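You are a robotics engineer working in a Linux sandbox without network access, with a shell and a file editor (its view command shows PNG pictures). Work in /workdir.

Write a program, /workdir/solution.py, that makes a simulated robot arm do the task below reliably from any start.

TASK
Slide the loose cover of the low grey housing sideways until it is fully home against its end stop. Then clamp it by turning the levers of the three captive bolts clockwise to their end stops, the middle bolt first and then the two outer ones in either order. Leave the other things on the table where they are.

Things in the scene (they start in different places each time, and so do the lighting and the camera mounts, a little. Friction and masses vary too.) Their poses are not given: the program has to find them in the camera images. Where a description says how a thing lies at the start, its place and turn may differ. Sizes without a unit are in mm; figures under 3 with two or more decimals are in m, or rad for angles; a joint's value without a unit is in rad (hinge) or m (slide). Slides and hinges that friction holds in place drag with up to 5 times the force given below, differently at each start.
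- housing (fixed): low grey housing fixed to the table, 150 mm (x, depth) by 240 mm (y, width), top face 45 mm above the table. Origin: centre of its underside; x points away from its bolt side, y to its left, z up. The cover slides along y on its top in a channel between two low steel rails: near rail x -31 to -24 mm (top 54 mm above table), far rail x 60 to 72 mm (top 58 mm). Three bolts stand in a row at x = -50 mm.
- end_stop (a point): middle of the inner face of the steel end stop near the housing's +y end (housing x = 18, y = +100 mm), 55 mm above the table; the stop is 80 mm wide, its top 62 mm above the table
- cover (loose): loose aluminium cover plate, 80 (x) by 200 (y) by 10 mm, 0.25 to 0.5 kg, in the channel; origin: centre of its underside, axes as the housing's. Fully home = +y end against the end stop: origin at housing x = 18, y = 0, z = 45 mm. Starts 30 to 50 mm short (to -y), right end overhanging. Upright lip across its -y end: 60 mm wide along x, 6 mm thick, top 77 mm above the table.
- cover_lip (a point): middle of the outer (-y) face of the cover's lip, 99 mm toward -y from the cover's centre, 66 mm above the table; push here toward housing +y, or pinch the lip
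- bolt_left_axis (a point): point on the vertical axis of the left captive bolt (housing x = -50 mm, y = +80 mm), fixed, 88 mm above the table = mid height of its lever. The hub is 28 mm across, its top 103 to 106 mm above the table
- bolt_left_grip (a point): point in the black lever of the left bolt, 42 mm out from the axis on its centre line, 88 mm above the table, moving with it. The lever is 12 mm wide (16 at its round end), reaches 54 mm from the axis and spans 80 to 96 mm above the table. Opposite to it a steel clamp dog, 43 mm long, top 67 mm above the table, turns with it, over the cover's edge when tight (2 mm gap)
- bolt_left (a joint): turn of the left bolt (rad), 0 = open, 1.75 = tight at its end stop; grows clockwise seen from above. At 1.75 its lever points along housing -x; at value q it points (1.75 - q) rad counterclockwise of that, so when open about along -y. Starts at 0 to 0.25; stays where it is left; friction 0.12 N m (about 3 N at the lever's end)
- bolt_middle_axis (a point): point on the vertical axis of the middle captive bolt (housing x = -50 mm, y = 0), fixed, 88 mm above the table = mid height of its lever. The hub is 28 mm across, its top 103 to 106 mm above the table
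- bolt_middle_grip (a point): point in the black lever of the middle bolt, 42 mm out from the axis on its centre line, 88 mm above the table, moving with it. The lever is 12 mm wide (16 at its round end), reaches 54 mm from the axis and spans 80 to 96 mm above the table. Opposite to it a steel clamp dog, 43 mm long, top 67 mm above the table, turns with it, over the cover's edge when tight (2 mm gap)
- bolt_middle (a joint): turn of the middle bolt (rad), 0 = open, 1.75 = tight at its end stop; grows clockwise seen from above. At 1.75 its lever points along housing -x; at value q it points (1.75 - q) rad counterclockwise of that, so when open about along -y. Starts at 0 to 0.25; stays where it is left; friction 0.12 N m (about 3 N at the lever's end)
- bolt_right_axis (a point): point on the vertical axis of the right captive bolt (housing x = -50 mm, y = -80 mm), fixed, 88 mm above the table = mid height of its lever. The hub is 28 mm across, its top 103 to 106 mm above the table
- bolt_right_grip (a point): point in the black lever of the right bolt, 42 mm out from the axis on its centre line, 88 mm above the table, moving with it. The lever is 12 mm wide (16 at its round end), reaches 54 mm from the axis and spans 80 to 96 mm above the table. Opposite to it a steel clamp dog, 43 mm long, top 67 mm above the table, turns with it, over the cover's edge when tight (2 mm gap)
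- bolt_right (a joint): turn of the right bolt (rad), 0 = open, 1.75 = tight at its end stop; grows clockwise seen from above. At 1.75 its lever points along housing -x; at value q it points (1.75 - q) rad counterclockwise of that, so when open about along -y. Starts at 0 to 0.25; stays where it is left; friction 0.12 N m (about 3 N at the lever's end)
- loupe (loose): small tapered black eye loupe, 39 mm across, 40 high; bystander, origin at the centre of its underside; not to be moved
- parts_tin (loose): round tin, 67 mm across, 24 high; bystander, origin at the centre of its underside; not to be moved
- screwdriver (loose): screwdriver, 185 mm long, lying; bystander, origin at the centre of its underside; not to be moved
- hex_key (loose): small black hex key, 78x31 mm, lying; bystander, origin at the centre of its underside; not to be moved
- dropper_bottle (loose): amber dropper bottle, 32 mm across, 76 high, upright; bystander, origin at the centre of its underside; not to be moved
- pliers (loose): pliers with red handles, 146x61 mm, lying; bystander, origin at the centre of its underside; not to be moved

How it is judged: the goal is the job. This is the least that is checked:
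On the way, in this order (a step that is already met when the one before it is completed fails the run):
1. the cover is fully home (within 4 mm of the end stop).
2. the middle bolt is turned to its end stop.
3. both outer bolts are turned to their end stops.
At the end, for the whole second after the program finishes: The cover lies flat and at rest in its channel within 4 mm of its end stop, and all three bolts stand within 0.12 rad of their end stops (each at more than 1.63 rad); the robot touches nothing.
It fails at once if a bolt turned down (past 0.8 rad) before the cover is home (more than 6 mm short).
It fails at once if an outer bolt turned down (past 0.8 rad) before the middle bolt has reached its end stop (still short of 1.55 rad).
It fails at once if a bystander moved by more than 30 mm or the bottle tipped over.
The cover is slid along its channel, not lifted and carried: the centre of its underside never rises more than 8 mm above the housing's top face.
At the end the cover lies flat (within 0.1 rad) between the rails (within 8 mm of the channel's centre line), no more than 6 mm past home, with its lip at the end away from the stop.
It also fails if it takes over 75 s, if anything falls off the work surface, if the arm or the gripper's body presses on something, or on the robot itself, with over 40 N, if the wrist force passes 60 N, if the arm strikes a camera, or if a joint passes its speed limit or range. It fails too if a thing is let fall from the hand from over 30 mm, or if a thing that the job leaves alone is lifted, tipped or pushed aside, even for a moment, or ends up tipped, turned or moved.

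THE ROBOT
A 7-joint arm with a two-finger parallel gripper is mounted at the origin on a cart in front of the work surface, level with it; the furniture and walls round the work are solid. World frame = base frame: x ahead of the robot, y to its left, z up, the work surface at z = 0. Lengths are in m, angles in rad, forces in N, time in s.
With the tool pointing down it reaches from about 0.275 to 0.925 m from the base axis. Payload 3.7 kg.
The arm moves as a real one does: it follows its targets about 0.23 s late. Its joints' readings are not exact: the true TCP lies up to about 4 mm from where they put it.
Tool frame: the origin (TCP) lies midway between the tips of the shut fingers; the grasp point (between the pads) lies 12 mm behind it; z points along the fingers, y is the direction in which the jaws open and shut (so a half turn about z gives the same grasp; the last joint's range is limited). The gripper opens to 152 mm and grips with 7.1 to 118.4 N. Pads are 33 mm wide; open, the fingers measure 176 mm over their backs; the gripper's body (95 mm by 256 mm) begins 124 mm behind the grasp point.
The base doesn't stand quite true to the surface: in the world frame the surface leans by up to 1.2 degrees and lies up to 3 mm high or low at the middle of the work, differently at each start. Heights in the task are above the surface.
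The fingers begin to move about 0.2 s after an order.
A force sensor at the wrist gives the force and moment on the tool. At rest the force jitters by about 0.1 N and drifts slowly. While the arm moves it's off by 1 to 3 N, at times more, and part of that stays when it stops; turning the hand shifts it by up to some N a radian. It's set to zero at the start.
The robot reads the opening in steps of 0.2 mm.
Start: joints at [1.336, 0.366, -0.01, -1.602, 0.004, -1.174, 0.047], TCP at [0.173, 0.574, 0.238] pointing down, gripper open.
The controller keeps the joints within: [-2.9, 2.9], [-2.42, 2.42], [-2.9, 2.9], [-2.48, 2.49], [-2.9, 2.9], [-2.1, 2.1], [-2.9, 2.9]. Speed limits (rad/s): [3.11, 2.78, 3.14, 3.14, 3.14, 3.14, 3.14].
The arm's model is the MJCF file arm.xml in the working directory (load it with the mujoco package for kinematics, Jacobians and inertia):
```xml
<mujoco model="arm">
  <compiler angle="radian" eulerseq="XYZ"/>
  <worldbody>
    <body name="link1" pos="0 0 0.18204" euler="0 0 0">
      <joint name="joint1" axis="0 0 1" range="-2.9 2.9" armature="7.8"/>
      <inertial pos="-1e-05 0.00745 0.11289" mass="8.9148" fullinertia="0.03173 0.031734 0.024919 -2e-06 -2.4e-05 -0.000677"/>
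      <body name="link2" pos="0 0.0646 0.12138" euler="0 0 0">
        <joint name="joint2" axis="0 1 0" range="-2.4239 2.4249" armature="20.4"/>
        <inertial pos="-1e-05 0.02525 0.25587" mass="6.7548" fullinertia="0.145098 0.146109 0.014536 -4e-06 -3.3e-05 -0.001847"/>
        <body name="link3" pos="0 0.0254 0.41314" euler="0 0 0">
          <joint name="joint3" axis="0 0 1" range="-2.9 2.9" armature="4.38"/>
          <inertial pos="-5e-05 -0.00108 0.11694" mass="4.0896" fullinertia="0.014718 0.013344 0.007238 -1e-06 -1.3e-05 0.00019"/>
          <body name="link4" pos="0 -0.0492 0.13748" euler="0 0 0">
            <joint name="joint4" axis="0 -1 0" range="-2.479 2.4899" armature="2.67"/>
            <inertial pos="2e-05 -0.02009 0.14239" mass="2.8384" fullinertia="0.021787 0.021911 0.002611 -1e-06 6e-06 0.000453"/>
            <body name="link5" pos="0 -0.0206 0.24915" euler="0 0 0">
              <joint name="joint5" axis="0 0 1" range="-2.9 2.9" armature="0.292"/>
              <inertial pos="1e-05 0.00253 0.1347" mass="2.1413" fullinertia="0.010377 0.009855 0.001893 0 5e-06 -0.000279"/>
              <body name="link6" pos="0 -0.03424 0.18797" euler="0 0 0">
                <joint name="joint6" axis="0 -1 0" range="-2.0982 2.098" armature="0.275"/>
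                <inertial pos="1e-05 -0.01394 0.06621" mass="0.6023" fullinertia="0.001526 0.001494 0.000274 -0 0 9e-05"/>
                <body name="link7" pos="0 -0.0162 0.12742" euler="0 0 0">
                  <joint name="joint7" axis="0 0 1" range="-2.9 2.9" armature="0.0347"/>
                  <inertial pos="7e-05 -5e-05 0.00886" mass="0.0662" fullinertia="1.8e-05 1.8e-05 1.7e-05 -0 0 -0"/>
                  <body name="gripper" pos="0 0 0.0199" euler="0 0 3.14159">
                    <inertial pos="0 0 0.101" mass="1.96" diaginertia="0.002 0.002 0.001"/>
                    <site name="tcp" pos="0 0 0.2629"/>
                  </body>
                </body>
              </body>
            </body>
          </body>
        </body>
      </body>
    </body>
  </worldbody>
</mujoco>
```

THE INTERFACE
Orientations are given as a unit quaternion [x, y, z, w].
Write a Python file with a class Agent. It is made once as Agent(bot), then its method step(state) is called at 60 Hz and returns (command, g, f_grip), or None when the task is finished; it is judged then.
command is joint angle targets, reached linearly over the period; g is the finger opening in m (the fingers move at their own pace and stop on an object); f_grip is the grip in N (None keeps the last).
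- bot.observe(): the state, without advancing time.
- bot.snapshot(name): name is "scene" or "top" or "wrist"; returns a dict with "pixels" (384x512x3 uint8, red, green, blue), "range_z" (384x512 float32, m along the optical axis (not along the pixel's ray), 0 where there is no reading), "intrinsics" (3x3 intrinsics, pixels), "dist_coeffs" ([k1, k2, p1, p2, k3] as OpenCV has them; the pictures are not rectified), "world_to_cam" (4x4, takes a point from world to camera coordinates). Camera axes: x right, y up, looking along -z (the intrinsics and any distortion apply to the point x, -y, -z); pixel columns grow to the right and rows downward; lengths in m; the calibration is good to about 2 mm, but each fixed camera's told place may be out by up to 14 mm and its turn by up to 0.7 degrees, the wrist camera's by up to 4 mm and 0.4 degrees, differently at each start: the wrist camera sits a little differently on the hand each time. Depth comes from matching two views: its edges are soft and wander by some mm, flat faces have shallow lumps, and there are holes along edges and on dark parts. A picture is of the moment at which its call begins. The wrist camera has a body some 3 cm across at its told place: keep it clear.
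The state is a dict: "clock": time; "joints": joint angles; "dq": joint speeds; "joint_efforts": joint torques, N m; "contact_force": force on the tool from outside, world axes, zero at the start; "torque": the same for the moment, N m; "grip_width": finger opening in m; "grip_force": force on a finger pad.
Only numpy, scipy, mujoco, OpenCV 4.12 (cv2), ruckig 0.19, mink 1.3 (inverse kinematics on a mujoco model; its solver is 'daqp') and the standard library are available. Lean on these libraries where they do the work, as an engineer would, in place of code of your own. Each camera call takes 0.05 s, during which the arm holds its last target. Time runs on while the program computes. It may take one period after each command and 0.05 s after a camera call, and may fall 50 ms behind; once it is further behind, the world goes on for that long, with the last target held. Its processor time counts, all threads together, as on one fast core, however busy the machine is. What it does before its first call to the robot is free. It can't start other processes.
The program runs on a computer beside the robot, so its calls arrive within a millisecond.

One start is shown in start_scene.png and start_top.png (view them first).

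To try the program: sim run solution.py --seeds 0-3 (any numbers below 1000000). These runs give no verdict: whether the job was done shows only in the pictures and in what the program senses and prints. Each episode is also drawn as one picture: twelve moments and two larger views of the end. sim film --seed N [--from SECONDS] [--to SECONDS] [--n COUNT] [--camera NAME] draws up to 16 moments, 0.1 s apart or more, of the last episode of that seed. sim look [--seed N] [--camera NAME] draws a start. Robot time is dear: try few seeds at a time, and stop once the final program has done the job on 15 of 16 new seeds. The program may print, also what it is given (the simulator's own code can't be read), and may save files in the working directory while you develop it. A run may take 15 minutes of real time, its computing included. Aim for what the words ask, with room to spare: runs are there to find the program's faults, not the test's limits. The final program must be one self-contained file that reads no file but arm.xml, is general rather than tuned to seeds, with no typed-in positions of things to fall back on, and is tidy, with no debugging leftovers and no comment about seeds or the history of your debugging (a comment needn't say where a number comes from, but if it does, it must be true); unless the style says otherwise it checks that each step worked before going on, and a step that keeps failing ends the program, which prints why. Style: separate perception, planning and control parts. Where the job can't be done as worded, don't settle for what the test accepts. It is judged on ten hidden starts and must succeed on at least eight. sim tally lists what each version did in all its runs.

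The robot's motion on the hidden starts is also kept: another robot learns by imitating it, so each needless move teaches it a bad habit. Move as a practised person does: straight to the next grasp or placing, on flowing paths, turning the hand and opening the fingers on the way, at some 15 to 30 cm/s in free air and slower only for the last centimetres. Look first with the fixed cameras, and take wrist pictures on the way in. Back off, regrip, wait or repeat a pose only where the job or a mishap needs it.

View /workdir/start_scene.png

View /workdir/start_top.png

```bash
cd /workdir; ls -la; sim --help; cat arm.xml | head -5; nproc; python -V
```

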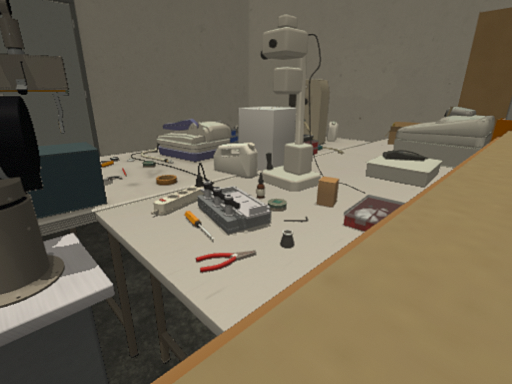

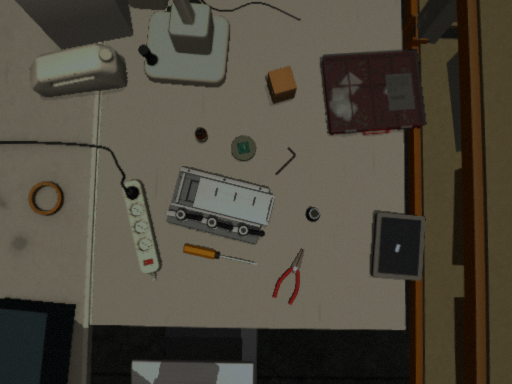

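```text
total 528
drwxr-xr-x  3 agent agent   4096 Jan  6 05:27 .
drwxr-xr-x 23 root  root    4096 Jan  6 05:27 ..
-rw-r--r--  1 agent agent   2421 Jan  1  1970 arm.xml
drwxr-xr-x  2 agent agent   4096 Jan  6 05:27 pics
-rw-r--r--  1 agent agent 245806 Jan  1  1970 start_scene.png
-rw-r--r--  1 agent agent 273092 Jan  1  1970 start_top.png
usage: sim [-h] {run,look,film,tally} ...

positional arguments:
  {run,look,film,tally}

options:
  -h, --help            show this help message and exit
<mujoco model="arm">
  <compiler angle="radian" eulerseq="XYZ"/>
  <worldbody>
    <body name="link1" pos="0 0 0.18204" euler="0 0 0">
      <joint name="joint1" axis="0 0 1" range="-2.9 2.9" armature="7.8"/>
4
Python 3.13.15
```

```bash
cd /workdir; for c in run look film tally; do sim $c --help; done; ls pics; sim tally; python -c "import matplotlib; print('mpl')"; python -c "import PIL; print('pil')"
```

```bash
cd /workdir; for s in 1 2 3 4 5 6 7 8; do sim look --seed $s --camera top; done; sim look --seed 1 --camera wrist; ls pics
```

```text
usage: sim run [-h] [--seeds SEEDS] [--film] program

positional arguments:
  program

options:
  -h, --help     show this help message and exit
  --seeds SEEDS
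  --film
usage: sim look [-h] [--seed SEED] [--camera CAMERA]

options:
  -h, --help       show this help message and exit
  --seed SEED
  --camera CAMERA
usage: sim film [-h] [--seed SEED] [--from START] [--to STOP] [--n N]
                [--camera CAMERA]

options:
  -h, --help       show this help message and exit
  --seed SEED
  --from START
  --to STOP
  --n N
  --camera CAMERA
usage: sim tally [-h] [program]

positional arguments:
  program

options:
  -h, --help  show this help message and exit
no runs yet
pil
Traceback (most recent call last):
  File "<string>", line 1, in <module>
    import matplotlib; print('mpl')
    ^^^^^^^^^^^^^^^^^
ModuleNotFoundError: No module named 'matplotlib'
```

```text
picture: /workdir/pics/look_1.png
picture: /workdir/pics/look_2.png
picture: /workdir/pics/look_3.png
picture: /workdir/pics/look_4.png
picture: /workdir/pics/look_5.png
picture: /workdir/pics/look_6.png
picture: /workdir/pics/look_7.png
picture: /workdir/pics/look_8.png
picture: /workdir/pics/look_9.png
look_1.png
look_2.png
look_3.png
look_4.png
look_5.png
look_6.png
look_7.png
look_8.png
look_9.png
```

```bash
cd /workdir; python -c "
import cv2,numpy as np
im=[cv2.imread(f'pics/look_{i}.png') for i in range(1,10)]
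print([i.shape for i in im])
cv2.imwrite('m.png',np.vstack([np.hstack(im[i:i+3]) for i in (0,3,6)]))"
```

View /workdir/m.png

```text
[(384, 512, 3), (384, 512, 3), (384, 512, 3), (384, 512, 3), (384, 512, 3), (384, 512, 3), (384, 512, 3), (384, 512, 3), (384, 512, 3)]
```

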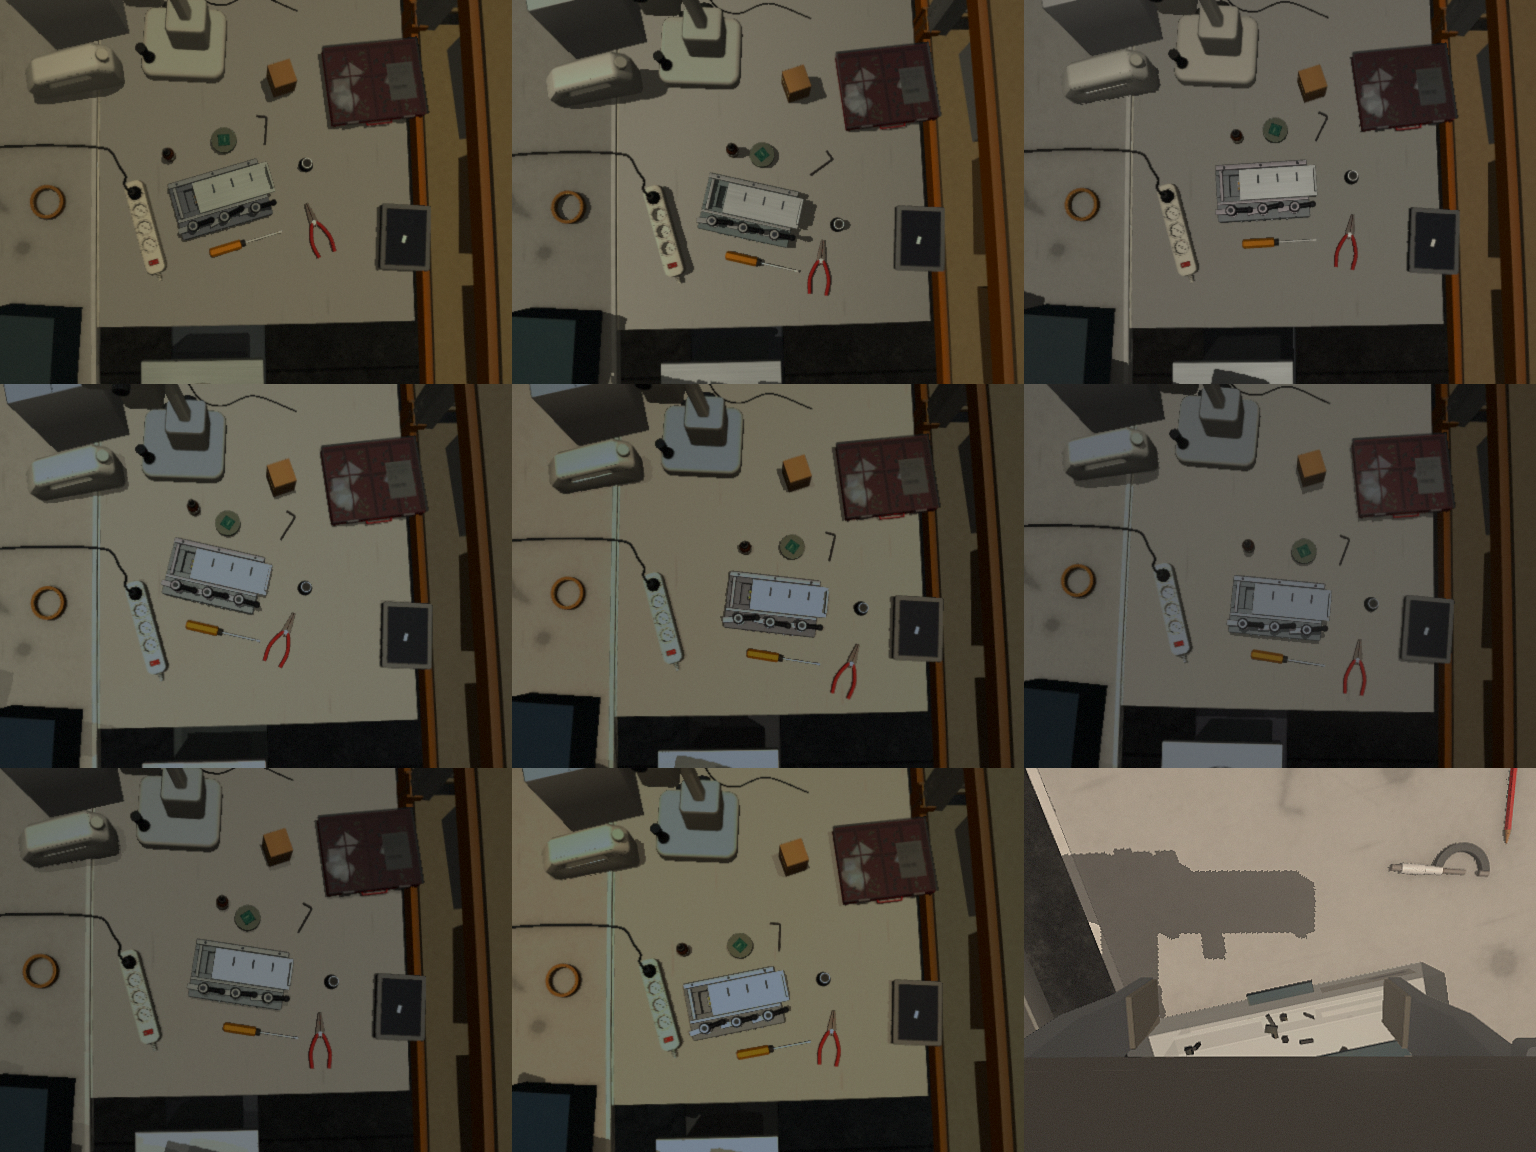

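```bash
cd /workdir; mkdir -p dev data; cat > dev/grab.py <<'E'
import pickle,time,numpy as np
class Agent:
    def __init__(s,bot):
        d={n:bot.snapshot(n) for n in('top','scene','wrist')}
        d['state']=bot.observe()
        pickle.dump(d,open(f'/workdir/data/g_{int(time.time()*1000)}.pkl','wb'))
        np.set_printoptions(precision=4,suppress=True)
        print(d['state'])
        for n in('top','scene','wrist'): print(n,d[n]['intrinsics'],d[n]['dist_coeffs'],np.linalg.inv(d[n]['world_to_cam']))
    def step(s,st): return None
E
sim run dev/grab.py --seeds 1-2; ls data
```

```text
seed 1: ran (1.45 s)
  peaks (forces smoothed over 0.04 s; joint_speed as a share of its limit): {'wrist_N': 0.03, 'joint_speed': 0.0}
  printed:
    {'clock': 0.15, 'joints': array([ 1.3358,  0.3668, -0.01  , -1.6026,  0.004 , -1.1737,  0.0468]), 'dq': array([-0.0014, -0.0001,  0.001 ,  0.0018, -0.0014,  0.0039,  0.0001]), 'joint_efforts': array([ -1.2153, -68.5159,  -2.7479,  21.3477,  -1.2165,  -0.0018,
            -0.0051]), 'contact_force': array([ 0.0649, -0.0082, -0.0053]), 'torque': array([-0.0116,  0.0087, -0.0131]), 'grip_force': 0.0, 'grip_width': 0.15248099999999998}
    top [[525.0794   0.     256.5445]
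     [  0.     525.0794 197.6126]
     [  0.       0.       1.    ]] [-0.063  0.     0.     0.     0.   ] [[-0.019   0.998  -0.0605  0.4775]
     [-0.9998 -0.0189  0.0024 -0.1299]
     [ 0.0013  0.0606  0.9982  1.3822]
     [ 0.      0.      0.      1.    ]]
    scene [[281.5802   0.     255.1783]
     [  0.     281.5802 189.1247]
     [  0.       0.       1.    ]] [-0.0054  0.      0.      0.      0.    ] [[ 0.7128  0.2621 -0.6506  0.0514]
     [-0.7012  0.2449 -0.6696 -0.7045]
     [-0.0162  0.9335  0.3583  0.3788]
     [ 0.      0.      0.      1.    ]]
    wrist [[368.8461   0.     256.6639]
     [  0.     368.8461 197.7124]
     [  0.       0.       1.    ]] [0.0213 0.     0.     0.     0.    ] [[ 0.9576  0.2823  0.0566  0.1964]
     [-0.2879  0.9384  0.1911  0.6411]
     [ 0.0008 -0.1993  0.9799  0.4808]
     [ 0.      0.      0.      1.    ]]
seed 2: ran (1.45 s)
  peaks (forces smoothed over 0.04 s; joint_speed as a share of its limit): {'wrist_N': 0.03, 'joint_speed': 0.0}
  printed:
    {'clock': 0.15, 'joints': array([ 1.3358,  0.3669, -0.01  , -1.6026,  0.004 , -1.1737,  0.0468]), 'dq': array([-0.0005,  0.0007,  0.001 ,  0.0004,  0.0007, -0.0007,  0.0005]), 'joint_efforts': array([  0.1451, -70.0693,  -2.4823,  29.5054,  -1.1248,  -0.0998,
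             0.0269]), 'contact_force': array([-0.0539, -0.002 , -0.0104]), 'torque': array([0.0094, 0.0124, 0.0076]), 'grip_force': 0.0, 'grip_width': 0.15248099999999998}
    top [[525.0794   0.     256.5445]
     [  0.     525.0794 197.6126]
     [  0.       0.       1.    ]] [-0.063  0.     0.     0.     0.   ] [[-0.0305  0.994  -0.1052  0.4429]
     [-0.9993 -0.0327 -0.0185 -0.1624]
     [-0.0219  0.1045  0.9943  1.417 ]
     [ 0.      0.      0.      1.    ]]
    scene [[281.5802   0.     255.1783]
     [  0.     281.5802 189.1247]
     [  0.       0.       1.    ]] [-0.0054  0.      0.      0.      0.    ] [[ 0.7148  0.2456 -0.6548  0.0171]
     [-0.6993  0.24   -0.6733 -0.7246]
     [-0.0081  0.9392  0.3433  0.3645]
     [ 0.      0.      0.      1.    ]]
    wrist [[368.8461   0.     256.6639]
     [  0.     368.8461 197.7124]
     [  0.       0.       1.    ]] [0.0213 0.     0.     0.     0.    ] [[ 0.9576  0.2824  0.0566  0.1964]
     [-0.288   0.9384  0.1911  0.6411]
     [ 0.0008 -0.1993  0.9799  0.4808]
     [ 0.      0.      0.      1.    ]]
2 run
g_1799213353619.pkl
g_1799213353714.pkl
```

```bash
cd /workdir; cat > dev/view.py <<'E'
import pickle,sys,cv2,numpy as np,glob
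def cloud(s):
    K=s['intrinsics'];h,w=s['range_z'].shape
    uv=np.stack(np.meshgrid(np.arange(w),np.arange(h)),-1).reshape(-1,1,2).astype(np.float64)
    n=cv2.undistortPoints(uv,np.array(K),np.array(s['dist_coeffs'])).reshape(h,w,2)
    z=s['range_z'];P=np.stack([n[...,0]*z,-n[...,1]*z,-z],-1)
    T=np.linalg.inv(s['world_to_cam']);return P@T[:3,:3].T+T[:3,3]
def hm(s,lo=-.02,hi=.12):
    P=cloud(s);c=cv2.applyColorMap(np.uint8(np.clip((P[...,2]-lo)/(hi-lo),0,1)*255),cv2.COLORMAP_TURBO);c[s['range_z']==0]=0;return c
if __name__=='__main__':
    rows=[]
    for f in sorted(glob.glob('data/g_*')):
        d=pickle.load(open(f,'rb'));s=d['top']
        r=np.s_[120:280,140:340]
        rows.append(np.hstack([cv2.resize(a[r],None,fx=4,fy=4,interpolation=cv2.INTER_NEAREST) for a in(s['pixels'][...,::-1],hm(s))]))
    cv2.imwrite('m.png',np.vstack(rows))
    cv2.imwrite('m2.png',np.vstack([np.hstack([d[n]['pixels'][...,::-1],hm(d[n],-.02,.12 if n=='wrist' else .6)]) for n in('top','scene','wrist')]))
    import mujoco
    m=mujoco.MjModel.from_xml_path('arm.xml');dd=mujoco.MjData(m);dd.qpos[:]=d['state']['joints'];mujoco.mj_forward(m,dd)
    T=np.eye(4);T[:3,:3]=dd.site_xmat[0].reshape(3,3);T[:3,3]=dd.site_xpos[0]
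    np.set_printoptions(precision=4,suppress=True)
    print(T);print(np.linalg.inv(T)@np.linalg.inv(d['wrist']['world_to_cam']))
E
python dev/view.py
```

View /workdir/m.png

View /workdir/m2.png

```text
[[ 0.2885  0.9575 -0.0005  0.173 ]
 [ 0.9575 -0.2885 -0.0014  0.574 ]
 [-0.0015 -0.0001 -1.      0.2378]
 [ 0.      0.      0.      1.    ]]
[[ 0.0006  0.9802  0.1978  0.0706]
 [ 1.     -0.0004 -0.001   0.0031]
 [-0.0009  0.1978 -0.9802 -0.2432]
 [ 0.      0.      0.      1.    ]]
```

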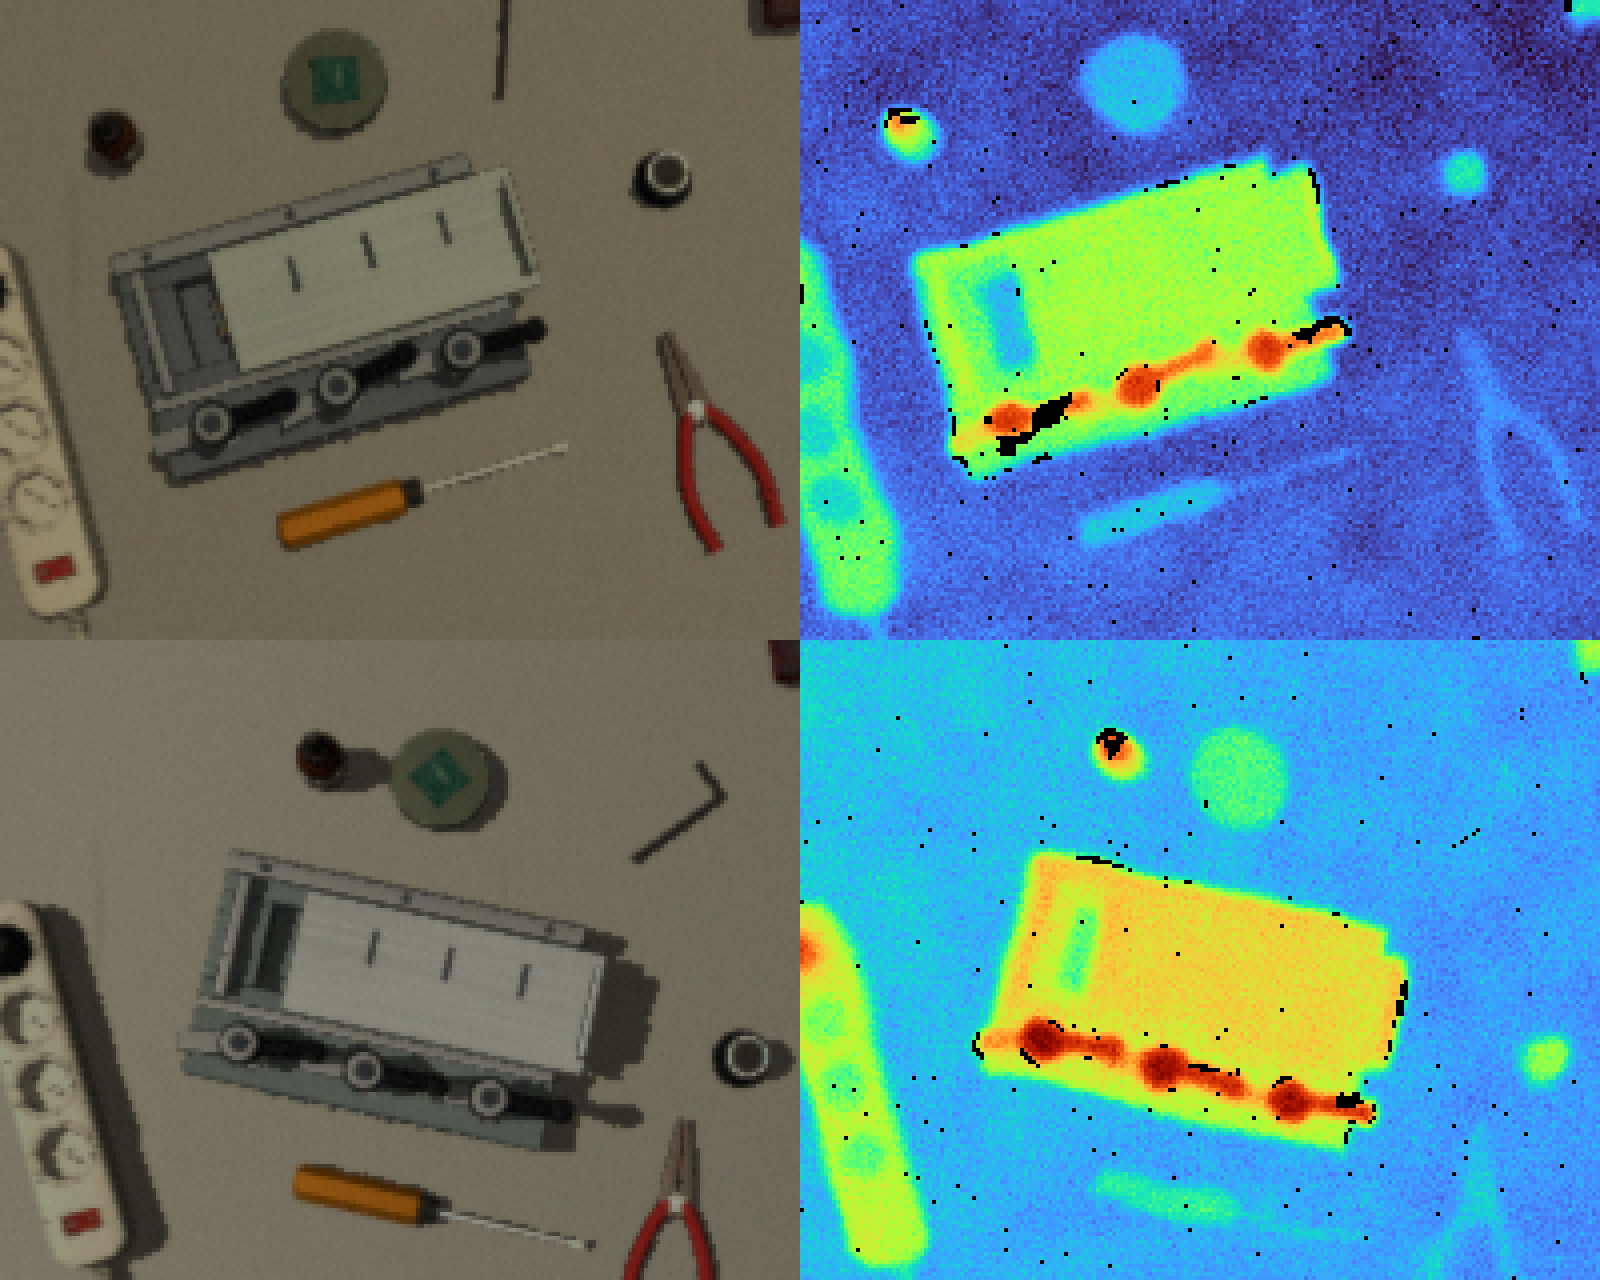

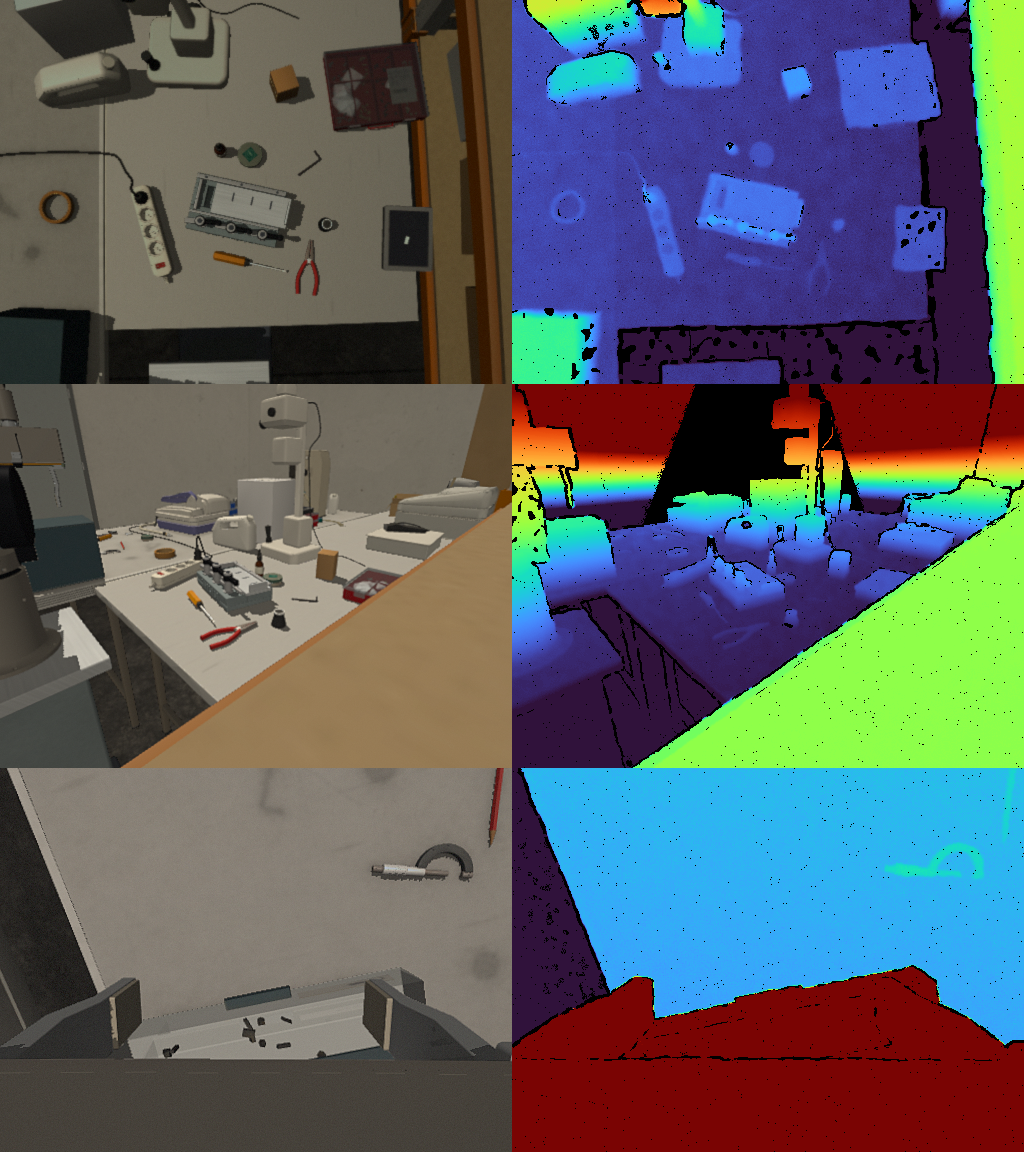

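```bash
cd /workdir; cat > dev/map.py <<'E'
import sys;sys.path.insert(0,'dev')
from view import *
d=pickle.load(open(sorted(glob.glob('data/g_*'))[0],'rb'))
H=np.full((340,440),-1.)
for n in('top','scene','wrist'):
    P=cloud(d[n])[d[n]['range_z']>0]
    i=np.int32((1.4-P[:,0])/.005);j=np.int32((1.1-P[:,1])/.005)
    k=(i>=0)&(i<340)&(j>=0)&(j<440)&(P[:,2]<.9)
    np.maximum.at(H,(i[k],j[k]),P[k,2])
c=cv2.applyColorMap(np.uint8(np.clip(H/.5,0,1)*255),cv2.COLORMAP_TURBO);c[H<-.1]=0
c=cv2.resize(c,None,fx=3,fy=3,interpolation=0)
for x in np.arange(-.2,1.4,.2):
    r=int((1.4-x)/.005*3);cv2.line(c,(0,r),(1320,r),(255,255,255),1);cv2.putText(c,f'{x:.1f}',(0,r),0,.5,(255,255,255))
for y in np.arange(-1,1.1,.2):
    r=int((1.1-y)/.005*3);cv2.line(c,(r,0),(r,1020),(255,255,255),1);cv2.putText(c,f'{y:.1f}',(r,15),0,.5,(255,255,255))
cv2.imwrite('m.png',c)
P=cloud(d['top']);print(np.median(P[320:370,5:60].reshape(-1,3),0),P[305,75])
P=cloud(d['wrist']);print(P[[225,240,260,280],250],P[215,380])
E
python dev/map.py
```

View /workdir/m.png

```text
[0.22871831 0.37745249 0.20506311] [0.28781041 0.34845325 0.00332171]
[[0.16661047 0.56096697 0.17798678]
 [0.19636358 0.64107481 0.48083571]
 [0.15563151 0.52573734 0.16380078]
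 [0.14740806 0.49975408 0.1461508 ]] [0.2533356  0.56551914 0.25935712]
```

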